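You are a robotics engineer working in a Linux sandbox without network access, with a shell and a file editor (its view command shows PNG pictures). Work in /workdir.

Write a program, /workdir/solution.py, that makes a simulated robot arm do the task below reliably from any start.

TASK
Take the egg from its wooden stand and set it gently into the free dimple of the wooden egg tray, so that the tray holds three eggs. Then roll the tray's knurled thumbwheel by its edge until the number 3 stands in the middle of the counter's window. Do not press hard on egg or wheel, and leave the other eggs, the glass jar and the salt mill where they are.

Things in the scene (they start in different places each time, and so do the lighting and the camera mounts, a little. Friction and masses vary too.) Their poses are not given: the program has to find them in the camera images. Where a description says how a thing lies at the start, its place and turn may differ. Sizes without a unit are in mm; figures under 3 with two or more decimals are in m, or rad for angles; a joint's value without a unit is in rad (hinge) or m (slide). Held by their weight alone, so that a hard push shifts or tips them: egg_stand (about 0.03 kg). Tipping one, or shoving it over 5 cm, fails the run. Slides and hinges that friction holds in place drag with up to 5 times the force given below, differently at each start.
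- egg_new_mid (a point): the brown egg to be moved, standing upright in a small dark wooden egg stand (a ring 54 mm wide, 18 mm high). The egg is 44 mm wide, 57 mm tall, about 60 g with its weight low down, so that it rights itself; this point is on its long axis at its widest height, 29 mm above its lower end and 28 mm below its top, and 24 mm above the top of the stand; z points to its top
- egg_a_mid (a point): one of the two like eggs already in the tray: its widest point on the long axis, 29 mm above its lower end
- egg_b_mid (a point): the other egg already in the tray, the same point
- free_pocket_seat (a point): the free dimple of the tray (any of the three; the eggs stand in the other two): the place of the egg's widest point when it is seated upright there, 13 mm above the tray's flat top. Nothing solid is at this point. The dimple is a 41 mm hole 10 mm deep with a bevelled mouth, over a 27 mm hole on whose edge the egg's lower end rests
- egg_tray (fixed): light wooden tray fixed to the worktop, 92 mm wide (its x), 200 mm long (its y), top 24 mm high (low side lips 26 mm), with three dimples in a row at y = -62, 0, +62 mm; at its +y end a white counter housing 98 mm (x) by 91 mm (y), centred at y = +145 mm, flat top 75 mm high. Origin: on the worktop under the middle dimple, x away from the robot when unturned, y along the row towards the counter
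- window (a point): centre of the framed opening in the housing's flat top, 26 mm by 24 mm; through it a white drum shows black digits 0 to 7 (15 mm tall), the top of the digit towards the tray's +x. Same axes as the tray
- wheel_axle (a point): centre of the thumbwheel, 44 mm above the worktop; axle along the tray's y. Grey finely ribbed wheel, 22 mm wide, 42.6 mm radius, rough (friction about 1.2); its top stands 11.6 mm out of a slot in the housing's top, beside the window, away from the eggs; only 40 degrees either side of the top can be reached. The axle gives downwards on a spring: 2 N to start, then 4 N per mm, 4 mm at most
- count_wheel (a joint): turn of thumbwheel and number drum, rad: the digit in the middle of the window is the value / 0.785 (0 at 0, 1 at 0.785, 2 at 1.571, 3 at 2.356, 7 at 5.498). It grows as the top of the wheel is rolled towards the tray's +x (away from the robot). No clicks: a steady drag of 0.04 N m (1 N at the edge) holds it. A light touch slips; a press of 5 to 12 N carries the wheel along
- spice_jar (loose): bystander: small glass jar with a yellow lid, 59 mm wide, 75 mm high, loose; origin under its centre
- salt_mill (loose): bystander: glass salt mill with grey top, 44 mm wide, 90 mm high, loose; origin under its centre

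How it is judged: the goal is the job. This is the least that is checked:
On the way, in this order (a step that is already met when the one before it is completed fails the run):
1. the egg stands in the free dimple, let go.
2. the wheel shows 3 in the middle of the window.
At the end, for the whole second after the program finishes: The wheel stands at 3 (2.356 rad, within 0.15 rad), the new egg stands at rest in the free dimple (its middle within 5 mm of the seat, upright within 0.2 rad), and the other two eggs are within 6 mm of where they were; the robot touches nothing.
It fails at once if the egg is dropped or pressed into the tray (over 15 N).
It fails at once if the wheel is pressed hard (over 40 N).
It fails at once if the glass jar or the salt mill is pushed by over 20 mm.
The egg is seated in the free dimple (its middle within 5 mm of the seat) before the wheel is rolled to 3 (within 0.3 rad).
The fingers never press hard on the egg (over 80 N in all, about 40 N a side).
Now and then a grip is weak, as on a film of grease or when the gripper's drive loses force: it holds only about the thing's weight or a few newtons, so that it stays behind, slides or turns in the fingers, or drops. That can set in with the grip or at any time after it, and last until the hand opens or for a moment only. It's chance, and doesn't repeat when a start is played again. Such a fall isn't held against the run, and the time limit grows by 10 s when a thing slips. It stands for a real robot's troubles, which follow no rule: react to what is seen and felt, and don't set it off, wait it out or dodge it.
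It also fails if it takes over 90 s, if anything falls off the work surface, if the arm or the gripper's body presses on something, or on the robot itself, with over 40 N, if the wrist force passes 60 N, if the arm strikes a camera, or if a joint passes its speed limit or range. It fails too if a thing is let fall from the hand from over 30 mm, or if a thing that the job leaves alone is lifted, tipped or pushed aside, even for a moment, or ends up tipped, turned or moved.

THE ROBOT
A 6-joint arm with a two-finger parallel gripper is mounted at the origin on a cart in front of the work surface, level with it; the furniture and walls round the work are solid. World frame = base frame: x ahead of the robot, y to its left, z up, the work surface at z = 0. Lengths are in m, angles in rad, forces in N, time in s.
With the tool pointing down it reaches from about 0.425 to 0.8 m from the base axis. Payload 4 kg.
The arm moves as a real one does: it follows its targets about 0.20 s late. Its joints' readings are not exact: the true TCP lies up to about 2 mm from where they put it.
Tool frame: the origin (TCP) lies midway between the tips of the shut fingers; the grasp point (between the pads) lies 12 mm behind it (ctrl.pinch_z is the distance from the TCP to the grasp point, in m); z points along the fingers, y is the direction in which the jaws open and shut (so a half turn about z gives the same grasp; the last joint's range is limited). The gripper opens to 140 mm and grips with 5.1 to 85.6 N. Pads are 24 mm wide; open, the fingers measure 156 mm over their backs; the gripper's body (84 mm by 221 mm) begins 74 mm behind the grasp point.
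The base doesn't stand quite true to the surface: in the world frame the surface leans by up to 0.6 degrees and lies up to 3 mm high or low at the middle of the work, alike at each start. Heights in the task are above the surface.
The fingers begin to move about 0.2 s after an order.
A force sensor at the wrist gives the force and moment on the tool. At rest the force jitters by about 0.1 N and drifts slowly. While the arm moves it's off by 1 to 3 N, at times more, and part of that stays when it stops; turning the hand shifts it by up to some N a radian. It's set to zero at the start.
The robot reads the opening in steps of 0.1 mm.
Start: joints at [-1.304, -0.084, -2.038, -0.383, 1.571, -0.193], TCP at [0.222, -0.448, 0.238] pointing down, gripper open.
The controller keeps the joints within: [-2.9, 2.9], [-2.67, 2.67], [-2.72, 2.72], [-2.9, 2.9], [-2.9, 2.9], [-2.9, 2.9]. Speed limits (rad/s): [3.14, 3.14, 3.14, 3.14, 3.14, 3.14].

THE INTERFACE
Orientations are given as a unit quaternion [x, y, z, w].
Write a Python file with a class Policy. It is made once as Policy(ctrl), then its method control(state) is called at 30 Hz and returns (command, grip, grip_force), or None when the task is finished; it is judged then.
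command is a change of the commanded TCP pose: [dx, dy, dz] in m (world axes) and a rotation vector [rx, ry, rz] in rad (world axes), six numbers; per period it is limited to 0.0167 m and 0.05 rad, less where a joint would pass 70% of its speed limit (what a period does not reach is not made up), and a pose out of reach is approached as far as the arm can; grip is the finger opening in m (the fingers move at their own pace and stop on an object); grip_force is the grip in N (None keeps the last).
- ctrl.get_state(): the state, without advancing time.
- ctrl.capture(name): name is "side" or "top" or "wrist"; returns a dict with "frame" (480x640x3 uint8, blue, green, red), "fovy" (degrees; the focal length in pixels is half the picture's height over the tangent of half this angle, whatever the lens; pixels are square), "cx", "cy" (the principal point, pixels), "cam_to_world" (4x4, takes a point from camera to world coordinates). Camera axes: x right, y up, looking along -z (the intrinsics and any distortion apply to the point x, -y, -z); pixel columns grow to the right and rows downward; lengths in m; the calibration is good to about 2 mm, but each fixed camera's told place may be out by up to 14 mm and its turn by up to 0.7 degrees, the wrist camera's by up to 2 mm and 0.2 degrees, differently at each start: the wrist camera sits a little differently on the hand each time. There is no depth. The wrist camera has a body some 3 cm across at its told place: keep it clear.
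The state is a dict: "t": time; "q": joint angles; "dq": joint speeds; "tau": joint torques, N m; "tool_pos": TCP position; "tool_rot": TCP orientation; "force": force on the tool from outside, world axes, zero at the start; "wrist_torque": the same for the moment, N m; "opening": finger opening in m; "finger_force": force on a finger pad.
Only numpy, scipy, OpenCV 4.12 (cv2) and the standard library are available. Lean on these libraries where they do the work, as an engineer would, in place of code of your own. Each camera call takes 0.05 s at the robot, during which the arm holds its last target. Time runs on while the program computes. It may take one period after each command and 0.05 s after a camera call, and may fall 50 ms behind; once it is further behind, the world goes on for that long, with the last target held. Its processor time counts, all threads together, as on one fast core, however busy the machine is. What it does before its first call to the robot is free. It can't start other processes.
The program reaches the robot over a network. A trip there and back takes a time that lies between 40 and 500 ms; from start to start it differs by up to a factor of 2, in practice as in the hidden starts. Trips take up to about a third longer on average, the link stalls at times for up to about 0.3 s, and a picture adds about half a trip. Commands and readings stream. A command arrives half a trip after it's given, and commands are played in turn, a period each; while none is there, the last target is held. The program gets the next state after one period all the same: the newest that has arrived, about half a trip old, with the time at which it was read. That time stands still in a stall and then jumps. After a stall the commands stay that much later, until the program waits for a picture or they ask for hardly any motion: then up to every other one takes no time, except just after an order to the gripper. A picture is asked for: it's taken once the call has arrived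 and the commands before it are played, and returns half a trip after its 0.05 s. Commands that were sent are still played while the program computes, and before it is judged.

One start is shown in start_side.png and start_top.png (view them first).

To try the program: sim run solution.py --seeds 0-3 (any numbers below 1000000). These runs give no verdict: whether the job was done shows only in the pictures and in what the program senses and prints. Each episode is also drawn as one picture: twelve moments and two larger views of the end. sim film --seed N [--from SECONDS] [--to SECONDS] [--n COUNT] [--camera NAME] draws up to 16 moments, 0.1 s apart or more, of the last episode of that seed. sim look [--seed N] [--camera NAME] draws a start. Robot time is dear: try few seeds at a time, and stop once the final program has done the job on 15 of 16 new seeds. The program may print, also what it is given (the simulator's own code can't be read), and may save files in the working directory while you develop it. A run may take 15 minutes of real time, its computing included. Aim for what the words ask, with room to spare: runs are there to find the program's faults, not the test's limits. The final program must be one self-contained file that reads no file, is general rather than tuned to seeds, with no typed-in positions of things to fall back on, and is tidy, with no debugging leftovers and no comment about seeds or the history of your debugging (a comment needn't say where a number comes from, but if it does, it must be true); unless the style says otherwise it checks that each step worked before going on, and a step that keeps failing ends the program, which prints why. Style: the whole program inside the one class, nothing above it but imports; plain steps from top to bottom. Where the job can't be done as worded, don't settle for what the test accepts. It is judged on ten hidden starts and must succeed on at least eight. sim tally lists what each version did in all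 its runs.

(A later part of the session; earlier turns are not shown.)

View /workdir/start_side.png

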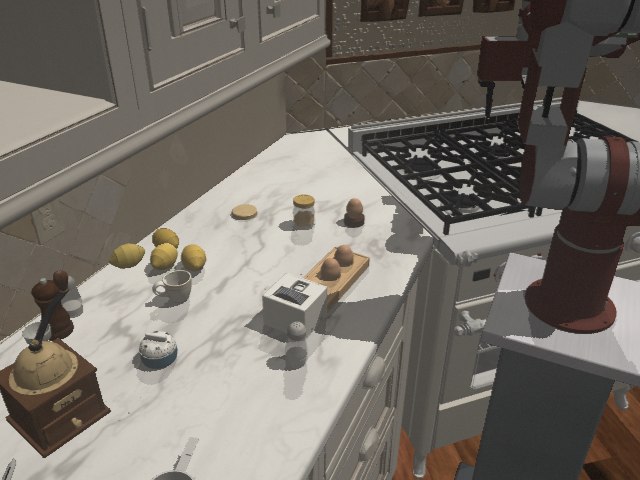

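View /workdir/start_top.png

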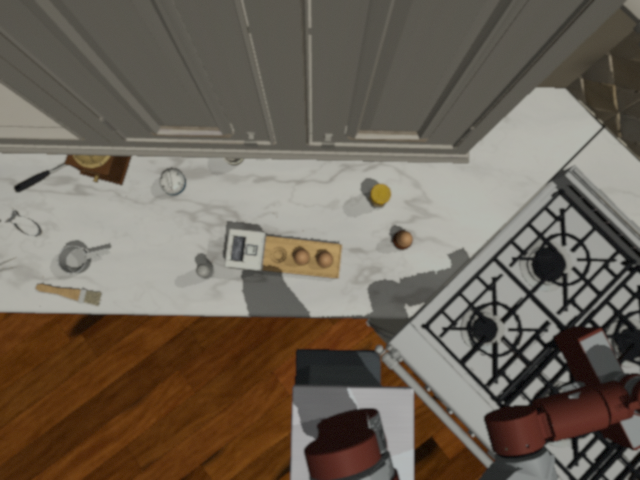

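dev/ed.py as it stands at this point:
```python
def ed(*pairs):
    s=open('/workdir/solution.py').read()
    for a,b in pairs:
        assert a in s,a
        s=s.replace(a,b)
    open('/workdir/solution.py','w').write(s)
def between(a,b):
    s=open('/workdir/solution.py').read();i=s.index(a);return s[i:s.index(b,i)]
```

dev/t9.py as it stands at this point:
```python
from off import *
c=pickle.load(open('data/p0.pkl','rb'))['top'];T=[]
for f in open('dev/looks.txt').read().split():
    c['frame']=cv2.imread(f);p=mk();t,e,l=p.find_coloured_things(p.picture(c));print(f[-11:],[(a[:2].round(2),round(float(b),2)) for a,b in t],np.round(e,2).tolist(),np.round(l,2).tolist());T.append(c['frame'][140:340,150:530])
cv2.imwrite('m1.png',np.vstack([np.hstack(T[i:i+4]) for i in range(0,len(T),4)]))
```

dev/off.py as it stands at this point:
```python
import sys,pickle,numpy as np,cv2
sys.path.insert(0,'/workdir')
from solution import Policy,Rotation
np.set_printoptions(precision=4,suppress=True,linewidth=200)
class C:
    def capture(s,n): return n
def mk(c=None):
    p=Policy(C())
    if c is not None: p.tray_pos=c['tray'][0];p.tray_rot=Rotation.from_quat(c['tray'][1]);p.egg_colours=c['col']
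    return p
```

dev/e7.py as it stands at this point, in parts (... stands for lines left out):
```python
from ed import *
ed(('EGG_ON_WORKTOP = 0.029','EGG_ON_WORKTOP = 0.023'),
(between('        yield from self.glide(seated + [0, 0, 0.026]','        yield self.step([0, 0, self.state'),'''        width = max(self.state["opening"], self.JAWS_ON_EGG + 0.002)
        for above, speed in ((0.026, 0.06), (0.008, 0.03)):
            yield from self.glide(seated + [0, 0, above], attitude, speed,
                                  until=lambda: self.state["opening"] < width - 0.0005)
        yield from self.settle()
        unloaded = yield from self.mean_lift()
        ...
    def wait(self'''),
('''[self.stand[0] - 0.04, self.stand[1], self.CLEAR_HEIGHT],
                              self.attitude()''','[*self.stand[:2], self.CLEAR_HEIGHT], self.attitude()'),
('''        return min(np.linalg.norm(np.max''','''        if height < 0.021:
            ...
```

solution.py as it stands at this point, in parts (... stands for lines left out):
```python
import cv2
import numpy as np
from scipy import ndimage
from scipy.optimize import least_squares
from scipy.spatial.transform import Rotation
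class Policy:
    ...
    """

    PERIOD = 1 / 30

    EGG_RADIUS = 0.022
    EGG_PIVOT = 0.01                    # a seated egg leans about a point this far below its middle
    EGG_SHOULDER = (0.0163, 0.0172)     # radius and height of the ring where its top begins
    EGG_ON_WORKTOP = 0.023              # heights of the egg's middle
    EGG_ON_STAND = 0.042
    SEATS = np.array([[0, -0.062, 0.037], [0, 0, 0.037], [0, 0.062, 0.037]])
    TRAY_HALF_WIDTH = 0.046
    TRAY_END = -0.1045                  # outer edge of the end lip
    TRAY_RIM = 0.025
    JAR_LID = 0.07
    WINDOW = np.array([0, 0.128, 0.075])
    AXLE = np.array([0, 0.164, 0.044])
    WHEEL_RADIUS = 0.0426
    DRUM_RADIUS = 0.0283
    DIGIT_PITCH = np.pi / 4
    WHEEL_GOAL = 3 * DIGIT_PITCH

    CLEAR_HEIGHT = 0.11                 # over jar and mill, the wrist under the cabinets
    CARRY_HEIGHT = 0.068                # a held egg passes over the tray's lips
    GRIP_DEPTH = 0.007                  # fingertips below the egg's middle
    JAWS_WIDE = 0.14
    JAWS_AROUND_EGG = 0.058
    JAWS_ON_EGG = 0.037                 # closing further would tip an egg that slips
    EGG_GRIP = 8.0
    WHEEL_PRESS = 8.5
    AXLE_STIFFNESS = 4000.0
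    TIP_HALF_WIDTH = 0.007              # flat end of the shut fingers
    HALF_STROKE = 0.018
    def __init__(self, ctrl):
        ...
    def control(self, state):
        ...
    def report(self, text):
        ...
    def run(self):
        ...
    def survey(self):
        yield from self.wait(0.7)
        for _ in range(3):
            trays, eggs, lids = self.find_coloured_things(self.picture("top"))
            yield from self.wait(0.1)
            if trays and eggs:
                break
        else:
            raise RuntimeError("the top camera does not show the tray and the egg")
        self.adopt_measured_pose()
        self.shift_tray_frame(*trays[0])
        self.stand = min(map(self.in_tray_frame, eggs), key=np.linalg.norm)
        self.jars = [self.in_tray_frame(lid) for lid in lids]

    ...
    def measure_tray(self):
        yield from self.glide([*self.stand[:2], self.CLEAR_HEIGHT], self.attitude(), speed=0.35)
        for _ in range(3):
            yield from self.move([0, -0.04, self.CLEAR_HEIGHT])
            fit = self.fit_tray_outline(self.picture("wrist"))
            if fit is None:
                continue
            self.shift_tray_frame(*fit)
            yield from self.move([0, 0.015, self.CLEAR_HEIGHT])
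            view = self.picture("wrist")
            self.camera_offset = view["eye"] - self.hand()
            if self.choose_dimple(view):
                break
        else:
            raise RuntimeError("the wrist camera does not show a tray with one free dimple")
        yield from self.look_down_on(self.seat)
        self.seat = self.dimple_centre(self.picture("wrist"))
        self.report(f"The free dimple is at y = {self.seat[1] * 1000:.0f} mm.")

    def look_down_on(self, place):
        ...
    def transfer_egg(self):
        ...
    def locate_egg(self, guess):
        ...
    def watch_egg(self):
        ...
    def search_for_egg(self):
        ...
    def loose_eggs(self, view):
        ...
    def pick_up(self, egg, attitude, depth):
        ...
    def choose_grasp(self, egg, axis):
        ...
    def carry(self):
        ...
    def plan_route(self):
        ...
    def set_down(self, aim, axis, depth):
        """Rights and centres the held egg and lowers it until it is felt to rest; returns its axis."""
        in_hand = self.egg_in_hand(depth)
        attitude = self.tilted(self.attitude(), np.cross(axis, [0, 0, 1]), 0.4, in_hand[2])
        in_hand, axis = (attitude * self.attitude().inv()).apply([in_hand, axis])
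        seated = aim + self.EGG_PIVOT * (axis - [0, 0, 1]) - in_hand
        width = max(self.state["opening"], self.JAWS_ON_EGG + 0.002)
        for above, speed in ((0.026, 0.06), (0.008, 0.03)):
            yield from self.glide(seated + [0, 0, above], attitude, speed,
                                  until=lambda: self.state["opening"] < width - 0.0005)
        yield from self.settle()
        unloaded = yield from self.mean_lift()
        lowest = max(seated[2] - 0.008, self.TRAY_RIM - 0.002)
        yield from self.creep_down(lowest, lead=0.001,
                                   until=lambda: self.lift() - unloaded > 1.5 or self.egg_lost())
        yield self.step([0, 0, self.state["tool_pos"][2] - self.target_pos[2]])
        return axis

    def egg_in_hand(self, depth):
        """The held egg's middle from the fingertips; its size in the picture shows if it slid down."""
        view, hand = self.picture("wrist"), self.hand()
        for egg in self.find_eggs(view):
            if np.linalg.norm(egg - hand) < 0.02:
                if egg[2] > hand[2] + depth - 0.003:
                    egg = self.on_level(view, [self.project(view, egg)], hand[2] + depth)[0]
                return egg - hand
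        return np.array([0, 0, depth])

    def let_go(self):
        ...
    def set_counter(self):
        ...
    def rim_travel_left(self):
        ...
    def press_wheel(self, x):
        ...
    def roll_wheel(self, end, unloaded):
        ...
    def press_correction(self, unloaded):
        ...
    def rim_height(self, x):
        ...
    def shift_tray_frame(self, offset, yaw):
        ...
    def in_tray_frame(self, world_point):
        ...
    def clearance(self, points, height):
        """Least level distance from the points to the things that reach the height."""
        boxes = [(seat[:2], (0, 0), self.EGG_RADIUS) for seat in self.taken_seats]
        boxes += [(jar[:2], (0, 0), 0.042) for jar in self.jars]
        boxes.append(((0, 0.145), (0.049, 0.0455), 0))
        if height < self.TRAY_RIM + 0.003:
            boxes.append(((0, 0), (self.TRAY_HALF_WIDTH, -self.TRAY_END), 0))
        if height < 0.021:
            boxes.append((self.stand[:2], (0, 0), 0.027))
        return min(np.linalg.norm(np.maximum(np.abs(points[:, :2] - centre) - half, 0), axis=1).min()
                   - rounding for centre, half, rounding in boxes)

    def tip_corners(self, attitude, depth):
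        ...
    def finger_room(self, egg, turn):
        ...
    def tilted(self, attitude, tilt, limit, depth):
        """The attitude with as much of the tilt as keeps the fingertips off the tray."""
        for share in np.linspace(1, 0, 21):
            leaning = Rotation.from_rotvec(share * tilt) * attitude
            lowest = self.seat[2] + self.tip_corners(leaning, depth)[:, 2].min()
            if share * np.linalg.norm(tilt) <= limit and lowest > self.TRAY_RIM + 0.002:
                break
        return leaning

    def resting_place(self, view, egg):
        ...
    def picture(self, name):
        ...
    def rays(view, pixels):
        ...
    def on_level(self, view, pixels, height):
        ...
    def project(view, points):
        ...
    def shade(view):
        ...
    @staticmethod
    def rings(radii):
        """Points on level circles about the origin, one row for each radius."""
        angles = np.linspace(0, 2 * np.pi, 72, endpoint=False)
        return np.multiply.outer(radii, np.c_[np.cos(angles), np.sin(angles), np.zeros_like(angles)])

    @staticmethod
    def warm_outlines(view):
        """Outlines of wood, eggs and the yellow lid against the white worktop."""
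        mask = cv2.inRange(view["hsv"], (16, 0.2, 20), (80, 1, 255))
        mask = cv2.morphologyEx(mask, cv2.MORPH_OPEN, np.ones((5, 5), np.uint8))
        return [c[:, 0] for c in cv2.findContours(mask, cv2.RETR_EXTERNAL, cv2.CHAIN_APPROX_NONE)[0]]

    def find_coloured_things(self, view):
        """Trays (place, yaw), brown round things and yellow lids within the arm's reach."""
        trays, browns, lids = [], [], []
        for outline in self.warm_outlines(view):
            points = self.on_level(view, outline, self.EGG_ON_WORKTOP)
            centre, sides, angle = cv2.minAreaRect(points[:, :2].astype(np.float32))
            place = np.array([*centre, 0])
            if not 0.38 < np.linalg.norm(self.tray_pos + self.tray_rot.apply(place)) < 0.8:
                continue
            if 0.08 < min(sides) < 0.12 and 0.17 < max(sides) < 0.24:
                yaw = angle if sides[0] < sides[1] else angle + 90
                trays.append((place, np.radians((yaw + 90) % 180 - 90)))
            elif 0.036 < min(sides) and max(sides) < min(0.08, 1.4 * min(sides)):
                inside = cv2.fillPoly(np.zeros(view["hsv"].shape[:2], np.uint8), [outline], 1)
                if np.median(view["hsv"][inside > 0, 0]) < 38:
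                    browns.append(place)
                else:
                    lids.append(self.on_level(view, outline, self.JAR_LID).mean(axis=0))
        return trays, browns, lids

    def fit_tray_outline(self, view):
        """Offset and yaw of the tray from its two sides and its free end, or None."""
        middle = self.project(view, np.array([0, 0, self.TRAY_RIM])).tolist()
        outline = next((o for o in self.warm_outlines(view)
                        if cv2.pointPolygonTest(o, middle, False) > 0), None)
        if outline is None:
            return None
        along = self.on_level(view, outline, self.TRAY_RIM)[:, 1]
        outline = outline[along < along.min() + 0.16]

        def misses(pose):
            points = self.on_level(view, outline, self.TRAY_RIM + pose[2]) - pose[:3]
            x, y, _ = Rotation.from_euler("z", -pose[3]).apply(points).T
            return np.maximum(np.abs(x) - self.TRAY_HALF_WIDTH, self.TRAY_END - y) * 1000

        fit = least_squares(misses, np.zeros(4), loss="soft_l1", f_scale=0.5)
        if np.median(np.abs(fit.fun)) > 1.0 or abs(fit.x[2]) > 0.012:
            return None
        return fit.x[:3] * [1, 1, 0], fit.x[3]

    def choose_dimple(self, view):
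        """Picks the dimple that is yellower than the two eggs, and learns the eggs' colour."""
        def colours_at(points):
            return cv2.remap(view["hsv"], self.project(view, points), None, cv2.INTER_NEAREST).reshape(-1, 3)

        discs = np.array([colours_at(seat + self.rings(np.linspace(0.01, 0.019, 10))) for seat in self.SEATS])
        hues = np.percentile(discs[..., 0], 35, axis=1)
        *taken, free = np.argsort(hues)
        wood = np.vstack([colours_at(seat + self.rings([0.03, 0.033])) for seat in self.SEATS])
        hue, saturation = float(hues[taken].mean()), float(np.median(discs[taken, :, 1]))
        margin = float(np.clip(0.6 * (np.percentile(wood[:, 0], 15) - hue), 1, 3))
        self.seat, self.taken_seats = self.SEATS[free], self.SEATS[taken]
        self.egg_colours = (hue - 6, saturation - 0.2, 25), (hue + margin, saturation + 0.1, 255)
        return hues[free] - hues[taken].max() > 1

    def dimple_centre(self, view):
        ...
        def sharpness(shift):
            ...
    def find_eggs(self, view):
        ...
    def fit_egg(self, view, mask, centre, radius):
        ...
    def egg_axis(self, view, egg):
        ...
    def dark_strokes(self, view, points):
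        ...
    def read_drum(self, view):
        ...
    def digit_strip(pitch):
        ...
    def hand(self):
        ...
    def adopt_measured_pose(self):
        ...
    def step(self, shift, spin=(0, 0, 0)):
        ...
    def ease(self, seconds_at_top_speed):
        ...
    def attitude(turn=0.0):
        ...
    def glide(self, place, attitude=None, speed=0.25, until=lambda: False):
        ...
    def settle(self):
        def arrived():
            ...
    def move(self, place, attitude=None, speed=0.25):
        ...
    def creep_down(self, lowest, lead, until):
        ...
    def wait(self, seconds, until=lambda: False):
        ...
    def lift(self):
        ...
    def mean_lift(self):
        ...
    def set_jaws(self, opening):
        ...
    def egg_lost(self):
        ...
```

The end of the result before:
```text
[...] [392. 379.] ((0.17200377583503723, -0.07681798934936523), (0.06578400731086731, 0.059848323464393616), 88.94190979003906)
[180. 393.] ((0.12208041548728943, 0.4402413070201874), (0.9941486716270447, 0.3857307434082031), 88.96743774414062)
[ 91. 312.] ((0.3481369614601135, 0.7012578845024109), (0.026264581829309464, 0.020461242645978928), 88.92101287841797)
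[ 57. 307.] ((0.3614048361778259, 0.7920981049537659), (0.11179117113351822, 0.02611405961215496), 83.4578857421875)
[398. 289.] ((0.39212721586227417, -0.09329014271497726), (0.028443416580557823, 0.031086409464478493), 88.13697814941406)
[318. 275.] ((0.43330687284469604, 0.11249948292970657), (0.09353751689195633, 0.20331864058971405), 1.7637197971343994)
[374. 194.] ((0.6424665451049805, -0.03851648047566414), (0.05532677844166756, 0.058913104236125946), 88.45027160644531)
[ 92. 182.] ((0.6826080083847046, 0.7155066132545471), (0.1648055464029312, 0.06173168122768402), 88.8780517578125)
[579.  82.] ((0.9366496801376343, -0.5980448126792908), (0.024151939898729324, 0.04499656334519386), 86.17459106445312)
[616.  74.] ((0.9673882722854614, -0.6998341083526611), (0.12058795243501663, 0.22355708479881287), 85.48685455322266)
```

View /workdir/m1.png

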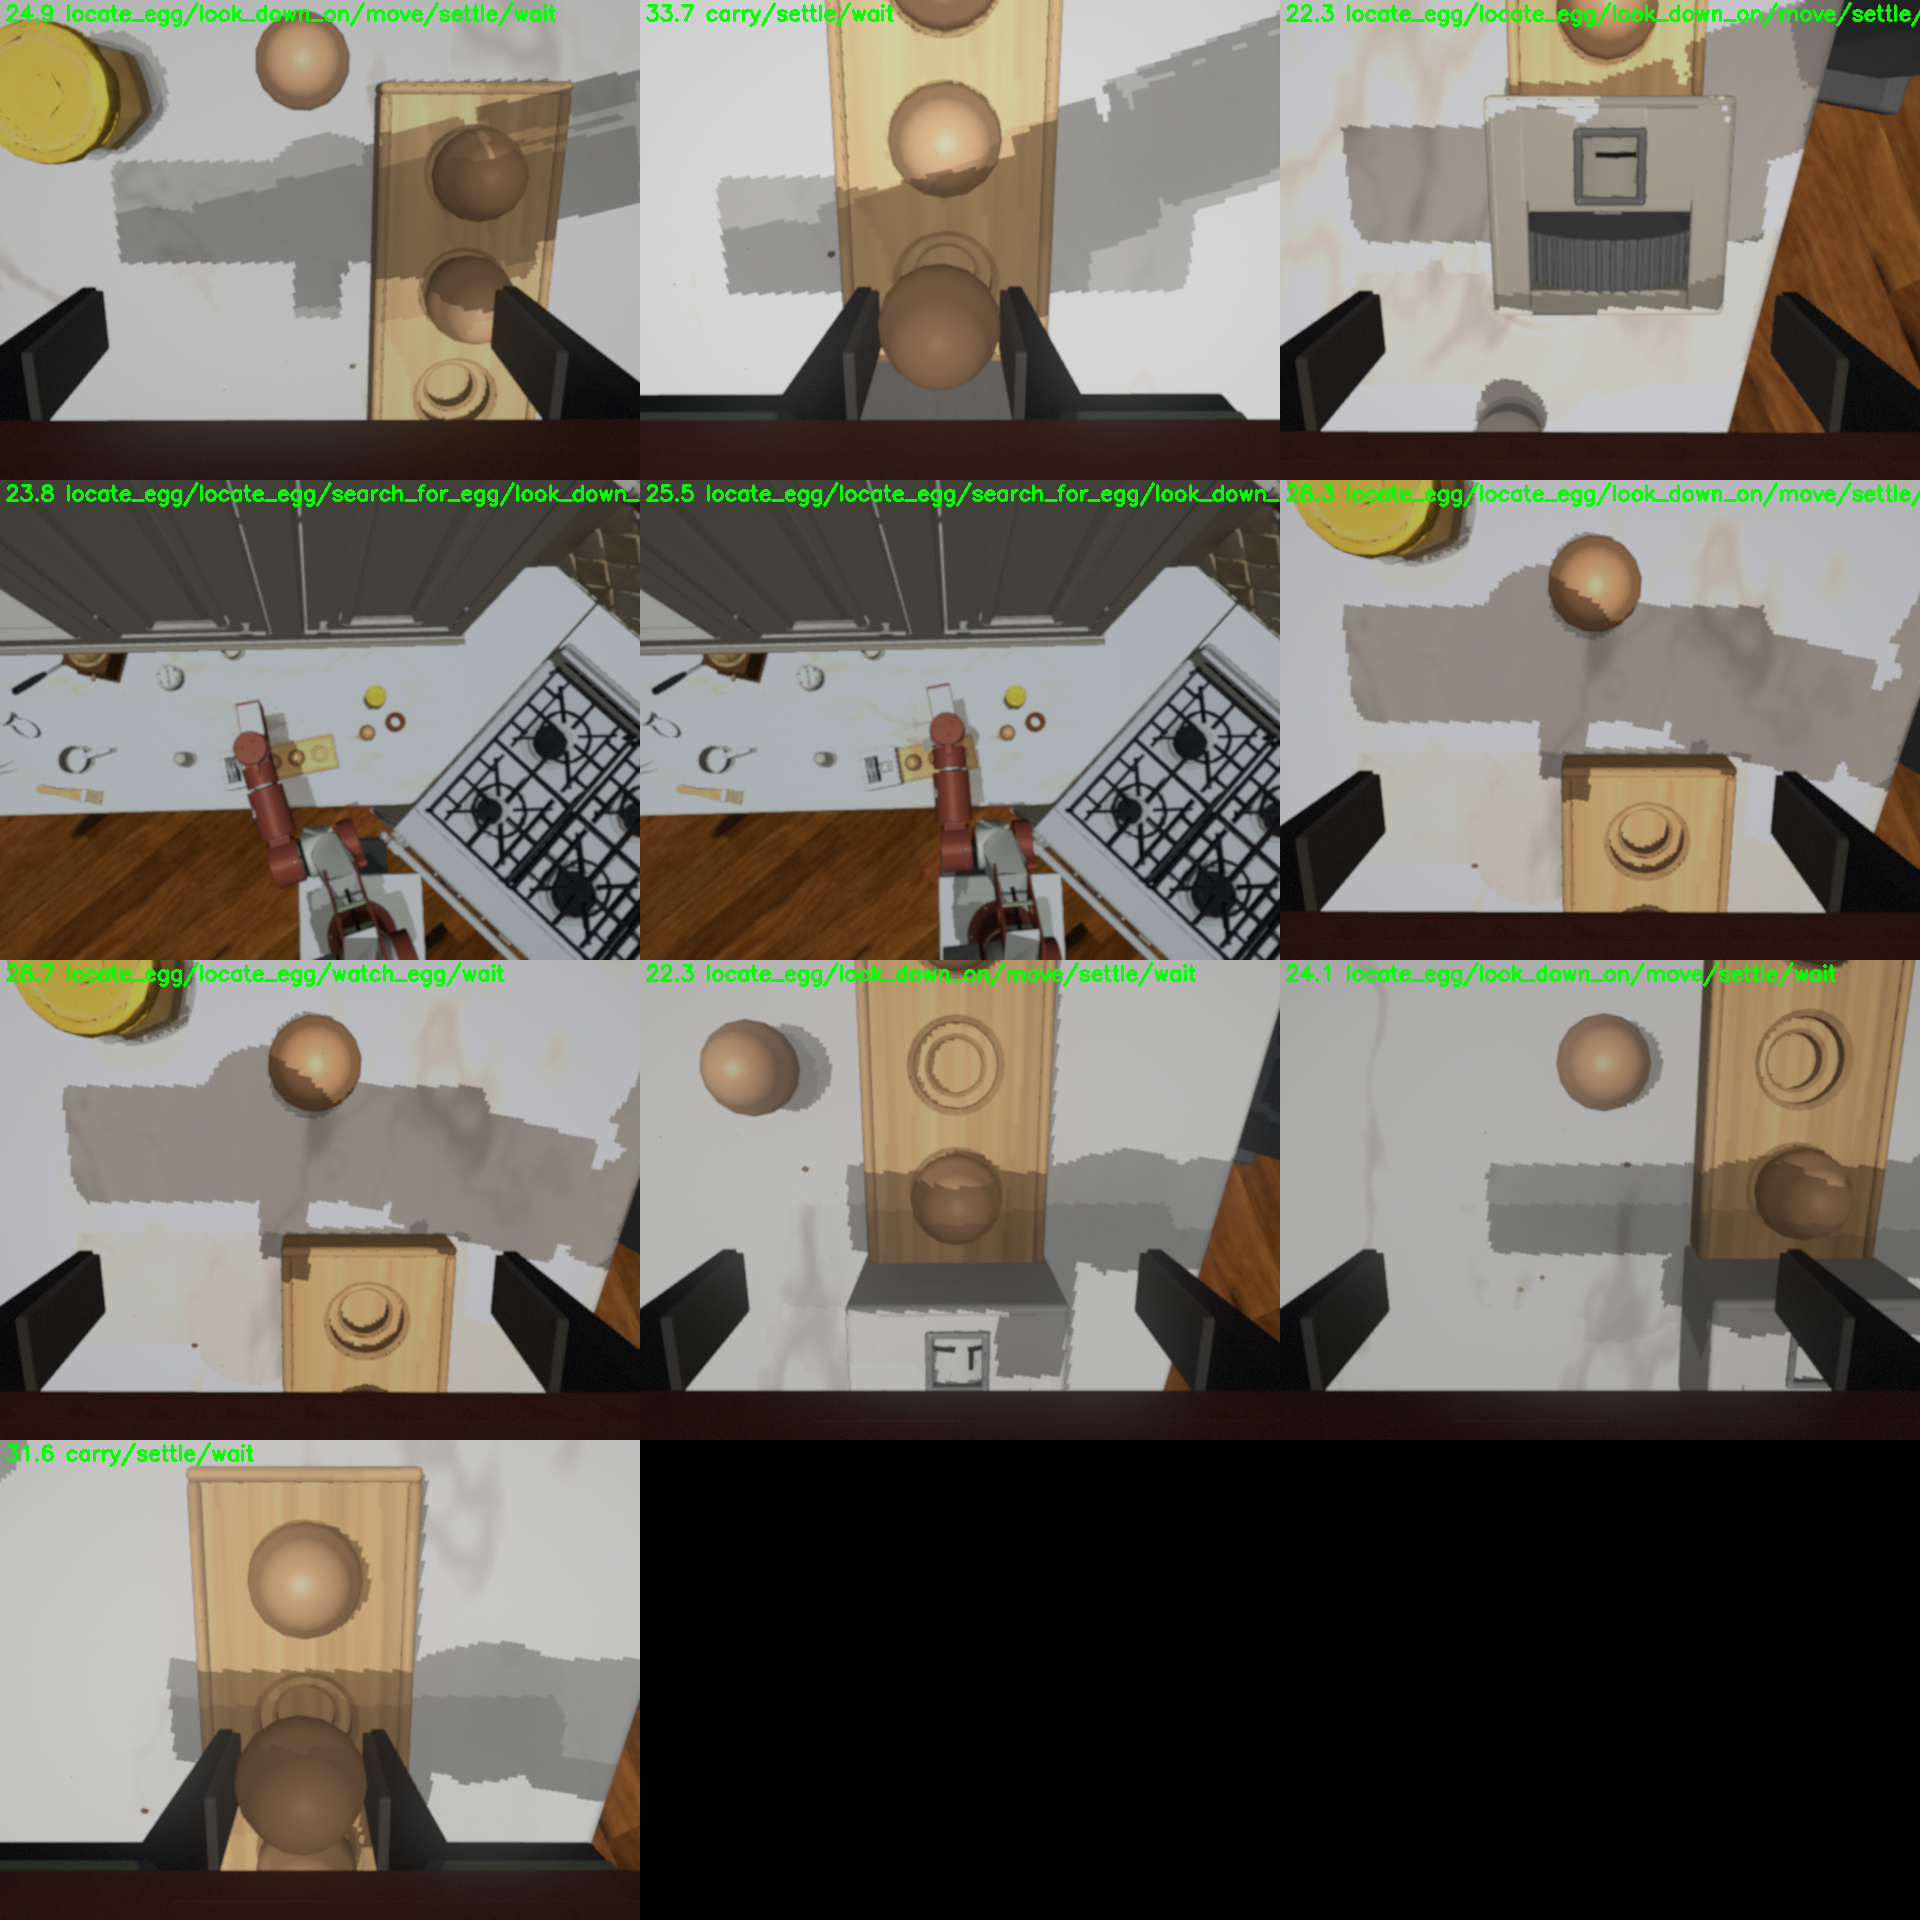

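```bash
cd /workdir; cat > dev/e8.py <<'E'
from ed import *
ed(('EGG_ON_WORKTOP = 0.023','EGG_ON_WORKTOP = 0.029'),('GRIP_DEPTH = 0.007','GRIP_DEPTH = 0.006'),
('    GRIP_DEPTH =',"    LIP_HEIGHT = 0.0295                 # the fingertips pass over the tray's lips\n    GRIP_DEPTH ="),
('self.TRAY_RIM - 0.002)','self.LIP_HEIGHT)'),('lowest > self.TRAY_RIM + 0.002','lowest > self.LIP_HEIGHT'),('height < self.TRAY_RIM + 0.003','height < self.LIP_HEIGHT'),
('if egg[2] > hand[2] + depth - 0.003','if abs(egg[2] - hand[2] - depth) < 0.003'),('shows if it slid down','shows if it slid'),
('def warm_outlines(view):','def warm_outlines(view, saturation):'),('(16, 0.2, 20)','(16, saturation, 20)'),
('def find_coloured_things(self, view):','def find_coloured_things(self, view, saturation=0.18):'),
('for outline in self.warm_outlines(view)','for outline in self.warm_outlines(view, saturation)'),
('o for o in self.warm_outlines(view)','o for o in self.warm_outlines(view, saturation)'),
('def fit_tray_outline(self, view):','def fit_tray_outline(self, view, saturation):'),
('''for _ in range(3):
            trays, eggs, lids = self.find_coloured_things(self.picture("top"))''','''for saturation in (0.18, 0.14, 0.26):
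            trays, eggs, lids = self.find_coloured_things(self.picture("top"), saturation)'''),
('''for _ in range(3):
            yield from self.move([0, -0.04''','''for saturation in (0.2, 0.28, 0.15):
            yield from self.move([0, -0.04'''),
('fit_tray_outline(self.picture("wrist"))','fit_tray_outline(self.picture("wrist"), saturation)'),
('saturation - 0.2, 25','0.2, 25'),
)
E
python3 dev/e8.py; for i in 5 6 7 8 9 10; do echo pics/look_$i.png; done >> dev/looks.txt; echo start_top.png start_top.png >> dev/looks.txt; python3 dev/t9.py
python3 - <<'E'
import sys;sys.path.insert(0,'dev')
from off import *
for c in pickle.load(open('data/r_46_16.pkl','rb')):
    if c['cam_to_world'][2,3]>1: p=mk(c);print(p.find_coloured_things(p.picture(c))[1])
E
cat solution.py
```

```text
look_11.png [(array([0.43, 0.11]), 0.03)] [] [[0.63, -0.03, 0.07]]
look_12.png [(array([0.44, 0.13]), -0.29)] [[0.46, -0.12, 0.0]] [[0.56, 0.01, 0.07]]
look_13.png [(array([0.53, 0.12]), 0.28)] [[0.44, -0.12, 0.0]] [[0.61, -0.03, 0.07]]
look_14.png [(array([0.39, 0.26]), -0.02)] [[0.53, -0.17, 0.0]] [[0.58, -0.02, 0.07]]
look_15.png [(array([0.51, 0.13]), -0.17)] [[0.53, -0.26, 0.0]] [[0.65, 0.0, 0.07]]
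look_16.png [(array([0.43, 0.06]), -0.12)] [[0.5, -0.22, 0.0]] [[0.62, -0.03, 0.07]]
look_17.png [(array([0.44, 0.08]), 0.11)] [[0.47, -0.16, 0.0]] [[0.62, -0.04, 0.07]]
look_18.png [(array([0.47, 0.1 ]), -0.15)] [[0.48, -0.19, 0.0]] [[0.63, -0.01, 0.07]]
look_19.png [(array([0.46, 0.17]), -0.28)] [[0.58, -0.16, 0.0]] [[0.62, -0.03, 0.07]]
look_20.png [(array([0.4, 0.1]), -0.16)] [[0.44, -0.22, 0.0]] [[0.57, -0.02, 0.07]]
look_21.png [(array([0.44, 0.09]), 0.03)] [[0.4, -0.08, 0.0]] [[0.62, -0.02, 0.07]]
look_22.png [(array([0.47, 0.06]), -0.04)] [[0.48, -0.17, 0.0]] [[0.62, -0.06, 0.07]]
look_23.png [(array([0.46, 0.22]), -0.31)] [[0.38, -0.15, 0.0]] [[0.67, -0.05, 0.07]]
look_24.png [(array([0.42, 0.1 ]), -0.16)] [[0.5, -0.21, 0.0]] [[0.58, -0.05, 0.07]]
look_25.png [(array([0.43, 0.15]), 0.1)] [[0.46, -0.1, 0.0]] [[0.63, -0.03, 0.07]]
look_26.png [(array([0.43, 0.1 ]), 0.24)] [[0.54, -0.25, 0.0]] [[0.6, 0.04, 0.07]]
look_27.png [(array([0.41, 0.08]), -0.07)] [[0.54, -0.26, 0.0]] [[0.6, -0.02, 0.07]]
look_28.png [(array([0.44, 0.12]), 0.09)] [[0.52, -0.21, 0.0]] [[0.55, -0.09, 0.07]]
look_29.png [(array([0.43, 0.07]), 0.06)] [[0.43, -0.11, 0.0]] [[0.61, -0.04, 0.07]]
look_30.png [(array([0.46, 0.1 ]), -0.12)] [[0.5, -0.12, 0.0]] [[0.63, -0.0, 0.07]]
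/look_5.png [(array([0.46, 0.17]), 0.26)] [[0.54, -0.18, 0.0]] [[0.65, -0.02, 0.07]]
/look_6.png [(array([0.47, 0.16]), -0.11)] [[0.57, -0.21, 0.0]] [[0.65, -0.03, 0.07]]
/look_7.png [(array([0.48, 0.12]), 0.36)] [[0.53, -0.25, 0.0]] [[0.63, -0.07, 0.07]]
/look_8.png [(array([0.45, 0.12]), -0.24)] [[0.54, -0.28, 0.0]] [[0.6, -0.02, 0.07]]
/look_9.png [(array([0.46, 0.14]), -0.13)] [[0.44, -0.1, 0.0]] [[0.62, -0.02, 0.07]]
look_10.png [(array([ 0.54, -0.01]), -0.03)] [[0.53, -0.19, 0.0]] [[0.63, -0.16, 0.07]]
art_top.png [(array([0.48, 0.16]), -0.12)] [[0.52, -0.11, 0.0]] [[0.63, -0.05, 0.07]]
art_top.png [(array([0.48, 0.16]), -0.12)] [[0.52, -0.11, 0.0]] [[0.63, -0.05, 0.07]]
[array([ 0.5481, -0.1148,  0.    ])]
[]
[]
import cv2
import numpy as np
from scipy import ndimage
from scipy.optimize import least_squares
from scipy.spatial.transform import Rotation


class Policy:
    """Sets the egg into the tray's free dimple, then rolls the counter to 3.

    Each step is a generator that yields one arm command per control period.
    Positions are in the tray's frame (m).
    """

    PERIOD = 1 / 30

    EGG_RADIUS = 0.022
    EGG_PIVOT = 0.01                    # a seated egg leans about a point this far below its middle
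    EGG_SHOULDER = (0.0163, 0.0172)     # radius and height of the ring where its top begins
    EGG_ON_WORKTOP = 0.029              # heights of the egg's middle
    EGG_ON_STAND = 0.042
    SEATS = np.array([[0, -0.062, 0.037], [0, 0, 0.037], [0, 0.062, 0.037]])
    TRAY_HALF_WIDTH = 0.046
    TRAY_END = -0.1045                  # outer edge of the end lip
    TRAY_RIM = 0.025
    JAR_LID = 0.07
    WINDOW = np.array([0, 0.128, 0.075])
    AXLE = np.array([0, 0.164, 0.044])
    WHEEL_RADIUS = 0.0426
    DRUM_RADIUS = 0.0283
    DIGIT_PITCH = np.pi / 4
    WHEEL_GOAL = 3 * DIGIT_PITCH

    CLEAR_HEIGHT = 0.11                 # over jar and mill, the wrist under the cabinets
    CARRY_HEIGHT = 0.068                # a held egg passes over the tray's lips
    LIP_HEIGHT = 0.0295                 # the fingertips pass over the tray's lips
    GRIP_DEPTH = 0.006                  # fingertips below the egg's middle
    JAWS_WIDE = 0.14
    JAWS_AROUND_EGG = 0.058
    JAWS_ON_EGG = 0.037                 # closing further would tip an egg that slips
    EGG_GRIP = 8.0
    WHEEL_PRESS = 8.5
    AXLE_STIFFNESS = 4000.0
    TIP_HALF_WIDTH = 0.007              # flat end of the shut fingers
    HALF_STROKE = 0.018

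    def __init__(self, ctrl):
        cv2.setNumThreads(1)
        self.ctrl = ctrl
        self.state = None
        self.target_pos = self.target_rot = None    # commanded pose, world frame
        self.opening, self.grip_force = self.JAWS_WIDE, self.EGG_GRIP
        self.tray_pos, self.tray_rot = np.zeros(3), Rotation.identity()
        self.stand = self.jars = self.seat = self.taken_seats = None
        self.egg_colours = self.camera_offset = None
        self.steps = self.run()

    def control(self, state):
        self.state = state
        try:
            return next(self.steps), self.opening, self.grip_force
        except StopIteration:
            self.report("Done.")
        except RuntimeError as reason:
            self.report(f"Stopped: {reason}.")
        return None

    def report(self, text):
        print(f"{self.state['t']:5.1f} s  {text}")

    # ------------------------------------------------------------------ the job

    def run(self):
        yield from self.survey()
        yield from self.measure_tray()
        yield from self.transfer_egg()
        yield from self.set_counter()

    # Step 1: rough places of tray, egg and jar from the top camera.

    def survey(self):
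        yield from self.wait(0.7)
        for saturation in (0.18, 0.14, 0.26):
            trays, eggs, lids = self.find_coloured_things(self.picture("top"), saturation)
            yield from self.wait(0.1)
            if trays and eggs:
                break
        else:
            raise RuntimeError("the top camera does not show the tray and the egg")
        self.adopt_measured_pose()
        self.shift_tray_frame(*trays[0])
        self.stand = min(map(self.in_tray_frame, eggs), key=np.linalg.norm)
        self.jars = [self.in_tray_frame(lid) for lid in lids]

    # Step 2: exact tray pose and the free dimple from the wrist camera.

    def measure_tray(self):
        yield from self.glide([*self.stand[:2], self.CLEAR_HEIGHT], self.attitude(), speed=0.35)
        for saturation in (0.2, 0.28, 0.15):
            yield from self.move([0, -0.04, self.CLEAR_HEIGHT])
            fit = self.fit_tray_outline(self.picture("wrist"), saturation)
            if fit is None:
                continue
            self.shift_tray_frame(*fit)
            yield from self.move([0, 0.015, self.CLEAR_HEIGHT])
            view = self.picture("wrist")
            self.camera_offset = view["eye"] - self.hand()
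            if self.choose_dimple(view):
                break
        else:
            raise RuntimeError("the wrist camera does not show a tray with one free dimple")
        yield from self.look_down_on(self.seat)
        self.seat = self.dimple_centre(self.picture("wrist"))
        self.report(f"The free dimple is at y = {self.seat[1] * 1000:.0f} mm.")

    def look_down_on(self, place):
        yield from self.move([*(place - self.camera_offset)[:2], self.CLEAR_HEIGHT], self.attitude())

    # Step 3: move the egg, and take it up again from wherever a slip leaves it.

    def transfer_egg(self):
        egg, axis = yield from self.locate_egg(self.stand)
        self.stand, aim = egg, self.seat
        for _ in range(5):
            attitude, depth = self.choose_grasp(egg, axis)
            yield from self.pick_up(egg, attitude, depth)
            yield from self.carry()
            held_axis = (self.attitude() * attitude.inv()).apply(axis)
            if not self.egg_lost():
                held_axis = yield from self.set_down(aim, held_axis, depth)
            slipped = self.egg_lost()
            if slipped:
                self.report("The egg slipped from the fingers.")
            yield from self.let_go()
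            egg, axis = yield from self.locate_egg(self.hand())
            miss, lean = np.linalg.norm((egg - self.seat)[:2]), np.arccos(axis[2])
            self.report(f"The egg stands {miss * 1000:.1f} mm from its seat and leans {lean:.2f} rad.")
            if miss < 0.003 and lean < 0.12:
                return
            if not slipped:
                # An egg set down off centre rolls into the seat, and leans the way it rolled.
                aim = aim + np.clip(self.EGG_PIVOT * (axis - held_axis), -0.0015, 0.0015) * [1, 1, 0]
        raise RuntimeError("the egg could not be set upright in the dimple")

    def locate_egg(self, guess):
        """Returns the middle and long axis of the loose egg, seen at rest from straight above."""
        for _ in range(6):
            yield from self.look_down_on(guess)
            egg, axis = yield from self.watch_egg()
            if egg is None:
                guess = yield from self.search_for_egg()
            elif axis is None or np.linalg.norm((egg - guess)[:2]) > 0.025:
                guess = egg
            else:
                return egg, axis
        raise RuntimeError("the egg cannot be found at rest")

    def watch_egg(self):
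        """The loose egg's middle (None if not in view) and axis (None while it keeps moving)."""
        track = []
        for _ in range(10):
            view = self.picture("wrist")
            loose = self.loose_eggs(view)
            if not loose:
                return None, None
            track.append(self.resting_place(view, loose[0]))
            if len(track) >= 3 and np.ptp(track[-3:], axis=0)[:2].max() < 0.0015:
                return np.mean(track[-3:], axis=0), self.egg_axis(view, loose[0])
            yield from self.wait(self.PERIOD)
        return track[-1], None

    def search_for_egg(self):
        """Looks along the way from stand to tray, nearest first, with the wrist and top cameras."""
        stops = np.linspace(self.stand - [0, 0.06, 0], self.SEATS[1], 4)
        behind = self.hand() + self.camera_offset - [0, 0.12, 0]
        for stop in sorted(stops, key=lambda stop: np.linalg.norm(stop - behind)):
            yield from self.look_down_on(stop)
            sightings = self.loose_eggs(self.picture("wrist")) or [
                place for place in self.find_coloured_things(self.picture("top"))[1]
                if np.linalg.norm((place - self.stand)[:2]) > 0.05]
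            if sightings:
                return sightings[0]
        raise RuntimeError("the egg is out of sight or out of reach")

    def loose_eggs(self, view):
        return [egg for egg in self.find_eggs(view)
                if np.linalg.norm((self.taken_seats - egg)[:, :2], axis=1).min() > 0.02]

    def pick_up(self, egg, attitude, depth):
        tips = egg + attitude.apply([0, 0, depth])
        self.opening = self.JAWS_AROUND_EGG
        yield from self.move([*tips[:2], 0.1], attitude)
        for _ in range(5):
            yield from self.set_jaws(self.JAWS_AROUND_EGG)
            yield from self.move(tips, speed=0.1)
            self.opening = self.JAWS_ON_EGG
            yield from self.wait(2.5, until=lambda: self.egg_lost() or self.state["finger_force"] > 1.5)
            yield from self.wait(0.3)
            if self.state["finger_force"] > 0.6 * self.EGG_GRIP:
                yield from self.move([*tips[:2], max(self.CARRY_HEIGHT, tips[2] + 0.02)], speed=0.07)
                return
            self.report("The grip feels weak; gripping again.")
        raise RuntimeError("the fingers get no firm hold of the egg")

    def choose_grasp(self, egg, axis):
        """Hand attitude, and how far the fingertips reach past the egg's middle.

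        Friction keeps a leaning egg from righting itself in stand or dimple, so the
        hand has to. That is easiest with a shallow grip and the jaws across the lean.
        """
        turns = np.radians(np.arange(-30, 136, 15))
        room = np.array([self.finger_room(egg, turn) for turn in turns])
        if room.max() < 0.002:
            raise RuntimeError("there is no room for the fingers beside the egg")
        turns = turns[room >= min(room.max(), 0.007)]
        if np.arccos(axis[2]) < 0.08:
            return self.attitude(min(turns, key=abs)), self.GRIP_DEPTH
        upright = self.attitude(min(turns, key=lambda turn: abs(axis[:2] @ [np.cos(turn), np.sin(turn)])))
        depth = self.GRIP_DEPTH / 2
        return self.tilted(upright, np.cross([0, 0, 1], axis), 0.12, depth), depth

    def carry(self):
        for waypoint in self.plan_route():
            yield from self.glide(waypoint, self.attitude(), speed=0.18, until=self.egg_lost)
        yield from self.settle()

    def plan_route(self):
        """Carries low and round the other eggs if there is room, else over everything."""
        start, end = self.hand(), np.array([*self.seat[:2], self.CARRY_HEIGHT])
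        beside = end + [0.075, 0, 0]
        corner = [beside[0], np.clip(start[1], self.TRAY_END, -self.TRAY_END), end[2]]
        for route in ([end], [beside, end], [corner, beside, end]):
            path = np.linspace([start, *route[:-1]], route, 40).reshape(-1, 3)
            if self.jars and self.clearance(path, 0.04) > self.EGG_RADIUS + 0.012:
                return route
        return [[*start[:2], self.CLEAR_HEIGHT], [*end[:2], self.CLEAR_HEIGHT], end]

    def set_down(self, aim, axis, depth):
        """Rights and centres the held egg and lowers it until it is felt to rest; returns its axis."""
        in_hand = self.egg_in_hand(depth)
        attitude = self.tilted(self.attitude(), np.cross(axis, [0, 0, 1]), 0.4, in_hand[2])
        in_hand, axis = (attitude * self.attitude().inv()).apply([in_hand, axis])
        seated = aim + self.EGG_PIVOT * (axis - [0, 0, 1]) - in_hand
        width = max(self.state["opening"], self.JAWS_ON_EGG + 0.002)
        for above, speed in ((0.026, 0.06), (0.008, 0.03)):
            yield from self.glide(seated + [0, 0, above], attitude, speed,
                                  until=lambda: self.state["opening"] < width - 0.0005)
        yield from self.settle()
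        unloaded = yield from self.mean_lift()
        lowest = max(seated[2] - 0.008, self.LIP_HEIGHT)
        yield from self.creep_down(lowest, lead=0.001,
                                   until=lambda: self.lift() - unloaded > 1.5 or self.egg_lost())
        yield self.step([0, 0, self.state["tool_pos"][2] - self.target_pos[2]])
        return axis

    def egg_in_hand(self, depth):
        """The held egg's middle from the fingertips; its size in the picture shows if it slid."""
        view, hand = self.picture("wrist"), self.hand()
        for egg in self.find_eggs(view):
            if np.linalg.norm(egg - hand) < 0.02:
                if abs(egg[2] - hand[2] - depth) < 0.003:
                    egg = self.on_level(view, [self.project(view, egg)], hand[2] + depth)[0]
                return egg - hand
        return np.array([0, 0, depth])

    def let_go(self):
        yield from self.set_jaws(self.JAWS_AROUND_EGG)
        yield from self.glide([*self.hand()[:2], self.CLEAR_HEIGHT], speed=0.15)
        self.opening = self.JAWS_WIDE

    # Step 4: roll the wheel in strokes of the shut fingertips, reading the drum.
< truncated lines 303-427 >
...ot.inv().as_matrix() @ pose[:3, :3] * [1, -1, -1]
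        smooth = cv2.GaussianBlur(frame.astype(np.float32), (0, 0), 1.0)
        return {"bgr": frame, "hsv": cv2.cvtColor(smooth, cv2.COLOR_BGR2HSV),
                "eye": self.in_tray_frame(pose[:3, 3]),
                "projection": lens @ axes.T}

    @staticmethod
    def rays(view, pixels):
        return np.c_[pixels, np.ones(len(pixels))] @ np.linalg.inv(view["projection"]).T

    def on_level(self, view, pixels, height):
        rays = self.rays(view, pixels)
        return view["eye"] + rays * (height - view["eye"][2]) / rays[:, 2:]

    @staticmethod
    def project(view, points):
        scaled = (points - view["eye"]) @ view["projection"].T
        return (scaled[..., :2] / scaled[..., 2:]).astype(np.float32)

    @staticmethod
    def shade(view):
        """Log brightness, in which an edge is as strong in shadow as in light."""
        return np.log(view["bgr"].mean(axis=2, dtype=np.float32) + 2)

    @staticmethod
    def rings(radii):
        """Points on level circles about the origin, one row for each radius."""
        angles = np.linspace(0, 2 * np.pi, 72, endpoint=False)
        return np.multiply.outer(radii, np.c_[np.cos(angles), np.sin(angles), np.zeros_like(angles)])

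    @staticmethod
    def warm_outlines(view, saturation):
        """Outlines of wood, eggs and the yellow lid against the white worktop."""
        mask = cv2.inRange(view["hsv"], (16, saturation, 20), (80, 1, 255))
        mask = cv2.morphologyEx(mask, cv2.MORPH_OPEN, np.ones((5, 5), np.uint8))
        return [c[:, 0] for c in cv2.findContours(mask, cv2.RETR_EXTERNAL, cv2.CHAIN_APPROX_NONE)[0]]

    def find_coloured_things(self, view, saturation=0.18):
        """Trays (place, yaw), brown round things and yellow lids within the arm's reach."""
        trays, browns, lids = [], [], []
        for outline in self.warm_outlines(view, saturation):
            points = self.on_level(view, outline, self.EGG_ON_WORKTOP)
            centre, sides, angle = cv2.minAreaRect(points[:, :2].astype(np.float32))
            place = np.array([*centre, 0])
            if not 0.38 < np.linalg.norm(self.tray_pos + self.tray_rot.apply(place)) < 0.8:
                continue
            if 0.08 < min(sides) < 0.12 and 0.17 < max(sides) < 0.24:
                yaw = angle if sides[0] < sides[1] else angle + 90
                trays.append((place, np.radians((yaw + 90) % 180 - 90)))
            elif 0.036 < min(sides) and max(sides) < min(0.08, 1.4 * min(sides)):
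                inside = cv2.fillPoly(np.zeros(view["hsv"].shape[:2], np.uint8), [outline], 1)
                if np.median(view["hsv"][inside > 0, 0]) < 38:
                    browns.append(place)
                else:
                    lids.append(self.on_level(view, outline, self.JAR_LID).mean(axis=0))
        return trays, browns, lids

    def fit_tray_outline(self, view, saturation):
        """Offset and yaw of the tray from its two sides and its free end, or None."""
        middle = self.project(view, np.array([0, 0, self.TRAY_RIM])).tolist()
        outline = next((o for o in self.warm_outlines(view, saturation)
                        if cv2.pointPolygonTest(o, middle, False) > 0), None)
        if outline is None:
            return None
        along = self.on_level(view, outline, self.TRAY_RIM)[:, 1]
        outline = outline[along < along.min() + 0.16]

        def misses(pose):
            points = self.on_level(view, outline, self.TRAY_RIM + pose[2]) - pose[:3]
            x, y, _ = Rotation.from_euler("z", -pose[3]).apply(points).T
            return np.maximum(np.abs(x) - self.TRAY_HALF_WIDTH, self.TRAY_END - y) * 1000

        fit = least_squares(misses, np.zeros(4), loss="soft_l1", f_scale=0.5)
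        if np.median(np.abs(fit.fun)) > 1.0 or abs(fit.x[2]) > 0.012:
            return None
        return fit.x[:3] * [1, 1, 0], fit.x[3]

    def choose_dimple(self, view):
        """Picks the dimple that is yellower than the two eggs, and learns the eggs' colour."""
        def colours_at(points):
            return cv2.remap(view["hsv"], self.project(view, points), None, cv2.INTER_NEAREST).reshape(-1, 3)

        discs = np.array([colours_at(seat + self.rings(np.linspace(0.01, 0.019, 10))) for seat in self.SEATS])
        hues = np.percentile(discs[..., 0], 35, axis=1)
        *taken, free = np.argsort(hues)
        wood = np.vstack([colours_at(seat + self.rings([0.03, 0.033])) for seat in self.SEATS])
        hue, saturation = float(hues[taken].mean()), float(np.median(discs[taken, :, 1]))
        margin = float(np.clip(0.6 * (np.percentile(wood[:, 0], 15) - hue), 1, 3))
        self.seat, self.taken_seats = self.SEATS[free], self.SEATS[taken]
        self.egg_colours = (hue - 6, 0.2, 25), (hue + margin, saturation + 0.1, 255)
        return hues[free] - hues[taken].max() > 1

    def dimple_centre(self, view):
        """The seat at the common centre of the dimple's circular edges, seen from straight above."""
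        shifts = np.mgrid[-0.003:0.003:25j, -0.003:0.003:25j, 0:1].reshape(3, -1).T
        rings = self.rings(np.arange(0.011, 0.026, 0.0004)) + [*self.seat[:2], self.TRAY_RIM - 0.005]
        shade = self.shade(view)

        def sharpness(shift):
            polar = cv2.remap(shade, self.project(view, rings + shift), None, cv2.INTER_LINEAR)
            return np.minimum(np.abs(np.diff(polar, axis=0)), 0.04).mean(axis=1).var()

        return self.seat + max(shifts, key=sharpness)

    def find_eggs(self, view):
        """Middles of the eggs in a wrist picture, the largest in the picture first."""
        mask = cv2.inRange(view["hsv"], *self.egg_colours)
        mask = cv2.morphologyEx(mask, cv2.MORPH_OPEN, np.ones((5, 5), np.uint8))
        mask = ndimage.binary_fill_holes(mask).astype(np.uint8)
        depth = cv2.distanceTransform(np.pad(mask, 1), cv2.DIST_L2, 5)[1:-1, 1:-1].copy()
        eggs = []
        for _ in range(5):
            _, radius, _, centre = cv2.minMaxLoc(depth)
            if radius < 22:
                break
            cv2.circle(depth, centre, int(1.2 * radius), 0, -1)
            egg = self.fit_egg(view, mask, centre, radius)
            if egg is not None:
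                eggs.append(egg)
        return eggs

    def fit_egg(self, view, mask, centre, radius):
        """Fits an egg to the edge of a round patch of the mask; None if it is no egg."""
        spokes = self.rings(1.0)[:, :2]
        radii = np.arange(0.7 * radius, 1.6 * radius, 0.25)
        grid = (centre + spokes[:, None] * radii[:, None]).astype(np.float32)
        rough = radii[np.argmin(cv2.remap(mask, grid, None, cv2.INTER_NEAREST), axis=1)]
        colours = cv2.remap(view["bgr"].astype(np.float32), grid, None, cv2.INTER_LINEAR)
        contrast = np.linalg.norm(ndimage.gaussian_filter1d(colours, 3, axis=1, order=1), axis=2)
        edge = radii[np.argmax(contrast * (np.abs(radii + 0.5 - rough[:, None]) < 1.6), axis=1)]

        # From above the egg looks like a sphere, which the rays through its edge graze.
        rays = self.rays(view, centre + spokes * edge[:, None])
        rays /= np.linalg.norm(rays, axis=1, keepdims=True)
        axis = rays.mean(axis=0)
        guess = axis / np.median(np.linalg.norm(np.cross(rays, axis), axis=1))
        fit = least_squares(lambda middle: np.linalg.norm(np.cross(rays, middle), axis=1) - 1,
                            guess, loss="cauchy", f_scale=0.015)
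        egg = view["eye"] + fit.x * self.EGG_RADIUS
        return egg if np.median(np.abs(fit.fun)) < 0.06 and 0 < egg[2] < 0.1 else None

    def egg_axis(self, view, egg):
        """The long axis that lays the egg's shoulder ring on the faint dark line in the picture."""
        shade = self.shade(view)
        valley = np.clip(cv2.GaussianBlur(shade, (0, 0), 2.4) - cv2.GaussianBlur(shade, (0, 0), 1.2),
                         -0.01, 0.01)
        a, b = np.mgrid[-1:1:81j, -1:1:81j].reshape(2, -1)
        leans = Rotation.from_rotvec(np.c_[a, b, np.zeros_like(a)][np.hypot(a, b) < 1]).as_matrix()
        radius, height = self.EGG_SHOULDER
        rings = (self.rings(radius) + [0, 0, height]) @ leans.transpose(0, 2, 1)
        sight = (view["eye"] - egg) / np.linalg.norm(view["eye"] - egg)
        inside_outline = np.clip((rings @ sight - 0.0135) / 0.002, 0, 1)
        scores = (cv2.remap(valley, self.project(view, egg + rings), None, cv2.INTER_LINEAR)
                  * inside_outline).sum(axis=1)
        axis = leans[scores >= scores.max() - 0.15 * abs(scores.max()), :, 2].mean(axis=0)
        return axis / np.linalg.norm(axis)

    def dark_strokes(self, view, points):
        """Thin dark lines on a grid of points 0.25 mm apart, whatever the light on them."""
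        patch = cv2.remap(self.shade(view), self.project(view, points), None, cv2.INTER_LINEAR)
        return cv2.morphologyEx(patch, cv2.MORPH_BLACKHAT, np.ones((21, 21), np.uint8))

    def read_drum(self, view):
        """The wheel's turn, from matching the window against the row of digits, or None."""
        cell = 0.00025
        rows, cols = np.mgrid[-80:81, -84:85] * -cell
        strokes = self.dark_strokes(view, self.WINDOW + np.dstack([rows, cols, np.zeros_like(rows)]))
        frame = np.pad(np.pad(np.zeros((91, 99), np.float32), 12, constant_values=1), 4)
        match = cv2.matchTemplate(np.minimum(strokes, 0.3), frame, cv2.TM_CCOEFF_NORMED)
        col, row = np.add(cv2.minMaxLoc(match)[3], np.array(frame.shape[::-1]) // 2)
        drum = np.array([rows[row, col], self.WINDOW[1] + cols[row, col], self.AXLE[2]])

        arcs, cols = np.mgrid[-42:43, -34:35] * -cell
        angles = arcs / self.DRUM_RADIUS
        strokes = self.dark_strokes(view, drum + np.dstack(
            [self.DRUM_RADIUS * np.sin(angles), cols, self.DRUM_RADIUS * np.cos(angles)]))
        pitch = self.DIGIT_PITCH * self.DRUM_RADIUS / cell
        match = cv2.matchTemplate(self.digit_strip(pitch), strokes, cv2.TM_CCOEFF_NORMED)
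        _, score, _, (_, row) = cv2.minMaxLoc(match)
        return ((row + len(strokes) // 2) / pitch - 1) * self.DIGIT_PITCH if score > 0.55 else None

    @staticmethod
    def digit_strip(pitch):
        """The drum's seven-segment digits unrolled, with 0 one pitch from the top."""
        x, y = 20, 27
        segments = {"a": [(-x, -y), (x, -y)], "b": [(x, -y), (x, 0)], "c": [(x, 0), (x, y)],
                    "d": [(-x, y), (x, y)], "e": [(-x, 0), (-x, y)], "f": [(-x, -y), (-x, 0)],
                    "g": [(-x, 0), (x, 0)]}
        digits = ["abcdef", "bc", "abdeg", "abcdg", "bcfg", "acdfg", "acdefg", "abc"]
        strip = np.zeros((round(9 * pitch), 85), np.float32)
        for place in range(10):
            lines = np.array([segments[name] for name in digits[(place - 1) % 8]])
            cv2.polylines(strip, (lines + [42, round(place * pitch)]).astype(np.int32), False, 1, 6)
        return cv2.GaussianBlur(strip, (0, 0), 1.5)

    # --------------------------------------------------------- motion and touch

    def hand(self):
        """The commanded place of the fingertips."""
        return self.in_tray_frame(self.target_pos)

    def adopt_measured_pose(self):
        self.target_pos = np.array(self.state["tool_pos"])
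        self.target_rot = Rotation.from_quat(self.state["tool_rot"])

    def step(self, shift, spin=(0, 0, 0)):
        """The command for one period's shift (tray axes) and spin (world axes)."""
        shift = self.tray_rot.apply(shift)
        self.target_pos = self.target_pos + shift
        self.target_rot = Rotation.from_rotvec(spin) * self.target_rot
        return np.r_[shift, spin]

    def ease(self, seconds_at_top_speed):
        """Smooth progress from 0 to 1, one value per period."""
        periods = max(10, round(seconds_at_top_speed * np.pi / 2 / self.PERIOD))
        return (1 - np.cos(np.linspace(0, np.pi, periods + 1))) / 2

    @staticmethod
    def attitude(turn=0.0):
        """The hand pointing down; unturned, the jaws open across the tray, the camera towards -y."""
        return Rotation.from_euler("xz", [np.pi, turn - np.pi / 2])

    def glide(self, place, attitude=None, speed=0.25, until=lambda: False):
        """Sends the hand along a straight line."""
        facing = self.target_rot if attitude is None else self.tray_rot * attitude
        shift, spin = place - self.hand(), (facing * self.target_rot.inv()).as_rotvec()
        for share in np.diff(self.ease(max(np.linalg.norm(shift) / speed, np.linalg.norm(spin) / 1.3))):
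            if until():
                return
            if np.linalg.norm(self.state["force"]) > 25:
                raise RuntimeError("the hand ran into something")
            yield self.step(shift * share, spin * share)

    def settle(self):
        def arrived():
            twist = Rotation.from_quat(self.state["tool_rot"]) * self.target_rot.inv()
            gap = self.state["tool_pos"] - self.target_pos
            return np.linalg.norm(gap) < 0.0005 and twist.magnitude() < 0.003

        return (yield from self.wait(2.0, until=arrived))

    def move(self, place, attitude=None, speed=0.25):
        """Glides to the place and checks that the arm got there."""
        for _ in range(2):
            yield from self.glide(place, attitude, speed)
            if (yield from self.settle()):
                return
            self.adopt_measured_pose()
        raise RuntimeError("the arm does not reach its target")

    def creep_down(self, lowest, lead, until):
        """Lowers the hand; returns whether the condition came true above the lowest height.

        The command never runs more than the lead ahead of the arm, which bounds the
        force of the touch however late the readings come.
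        """
        for _ in range(round(15 / self.PERIOD)):
            if until() or self.hand()[2] < lowest:
                break
            ahead = self.state["tool_pos"][2] - self.target_pos[2]
            yield self.step([0, 0, -np.clip(lead - ahead, 0, 0.004 * self.PERIOD)])
        return until()

    def wait(self, seconds, until=lambda: False):
        """Holds still; returns whether the condition came true in that time."""
        for _ in range(round(seconds / self.PERIOD)):
            if until():
                return True
            yield np.zeros(6)
        return False

    def lift(self):
        """Upward force on the hand."""
        return self.state["force"][2]

    def mean_lift(self):
        readings = []
        for _ in range(8):
            yield np.zeros(6)
            readings.append(self.lift())
        return np.mean(readings[3:])

    def set_jaws(self, opening):
        self.opening = opening
        if not (yield from self.wait(3.0, until=lambda: abs(self.state["opening"] - opening) < 0.002)):
            raise RuntimeError("the fingers do not move as told")

    def egg_lost(self):
        return self.state["opening"] < self.JAWS_ON_EGG + 0.001
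```

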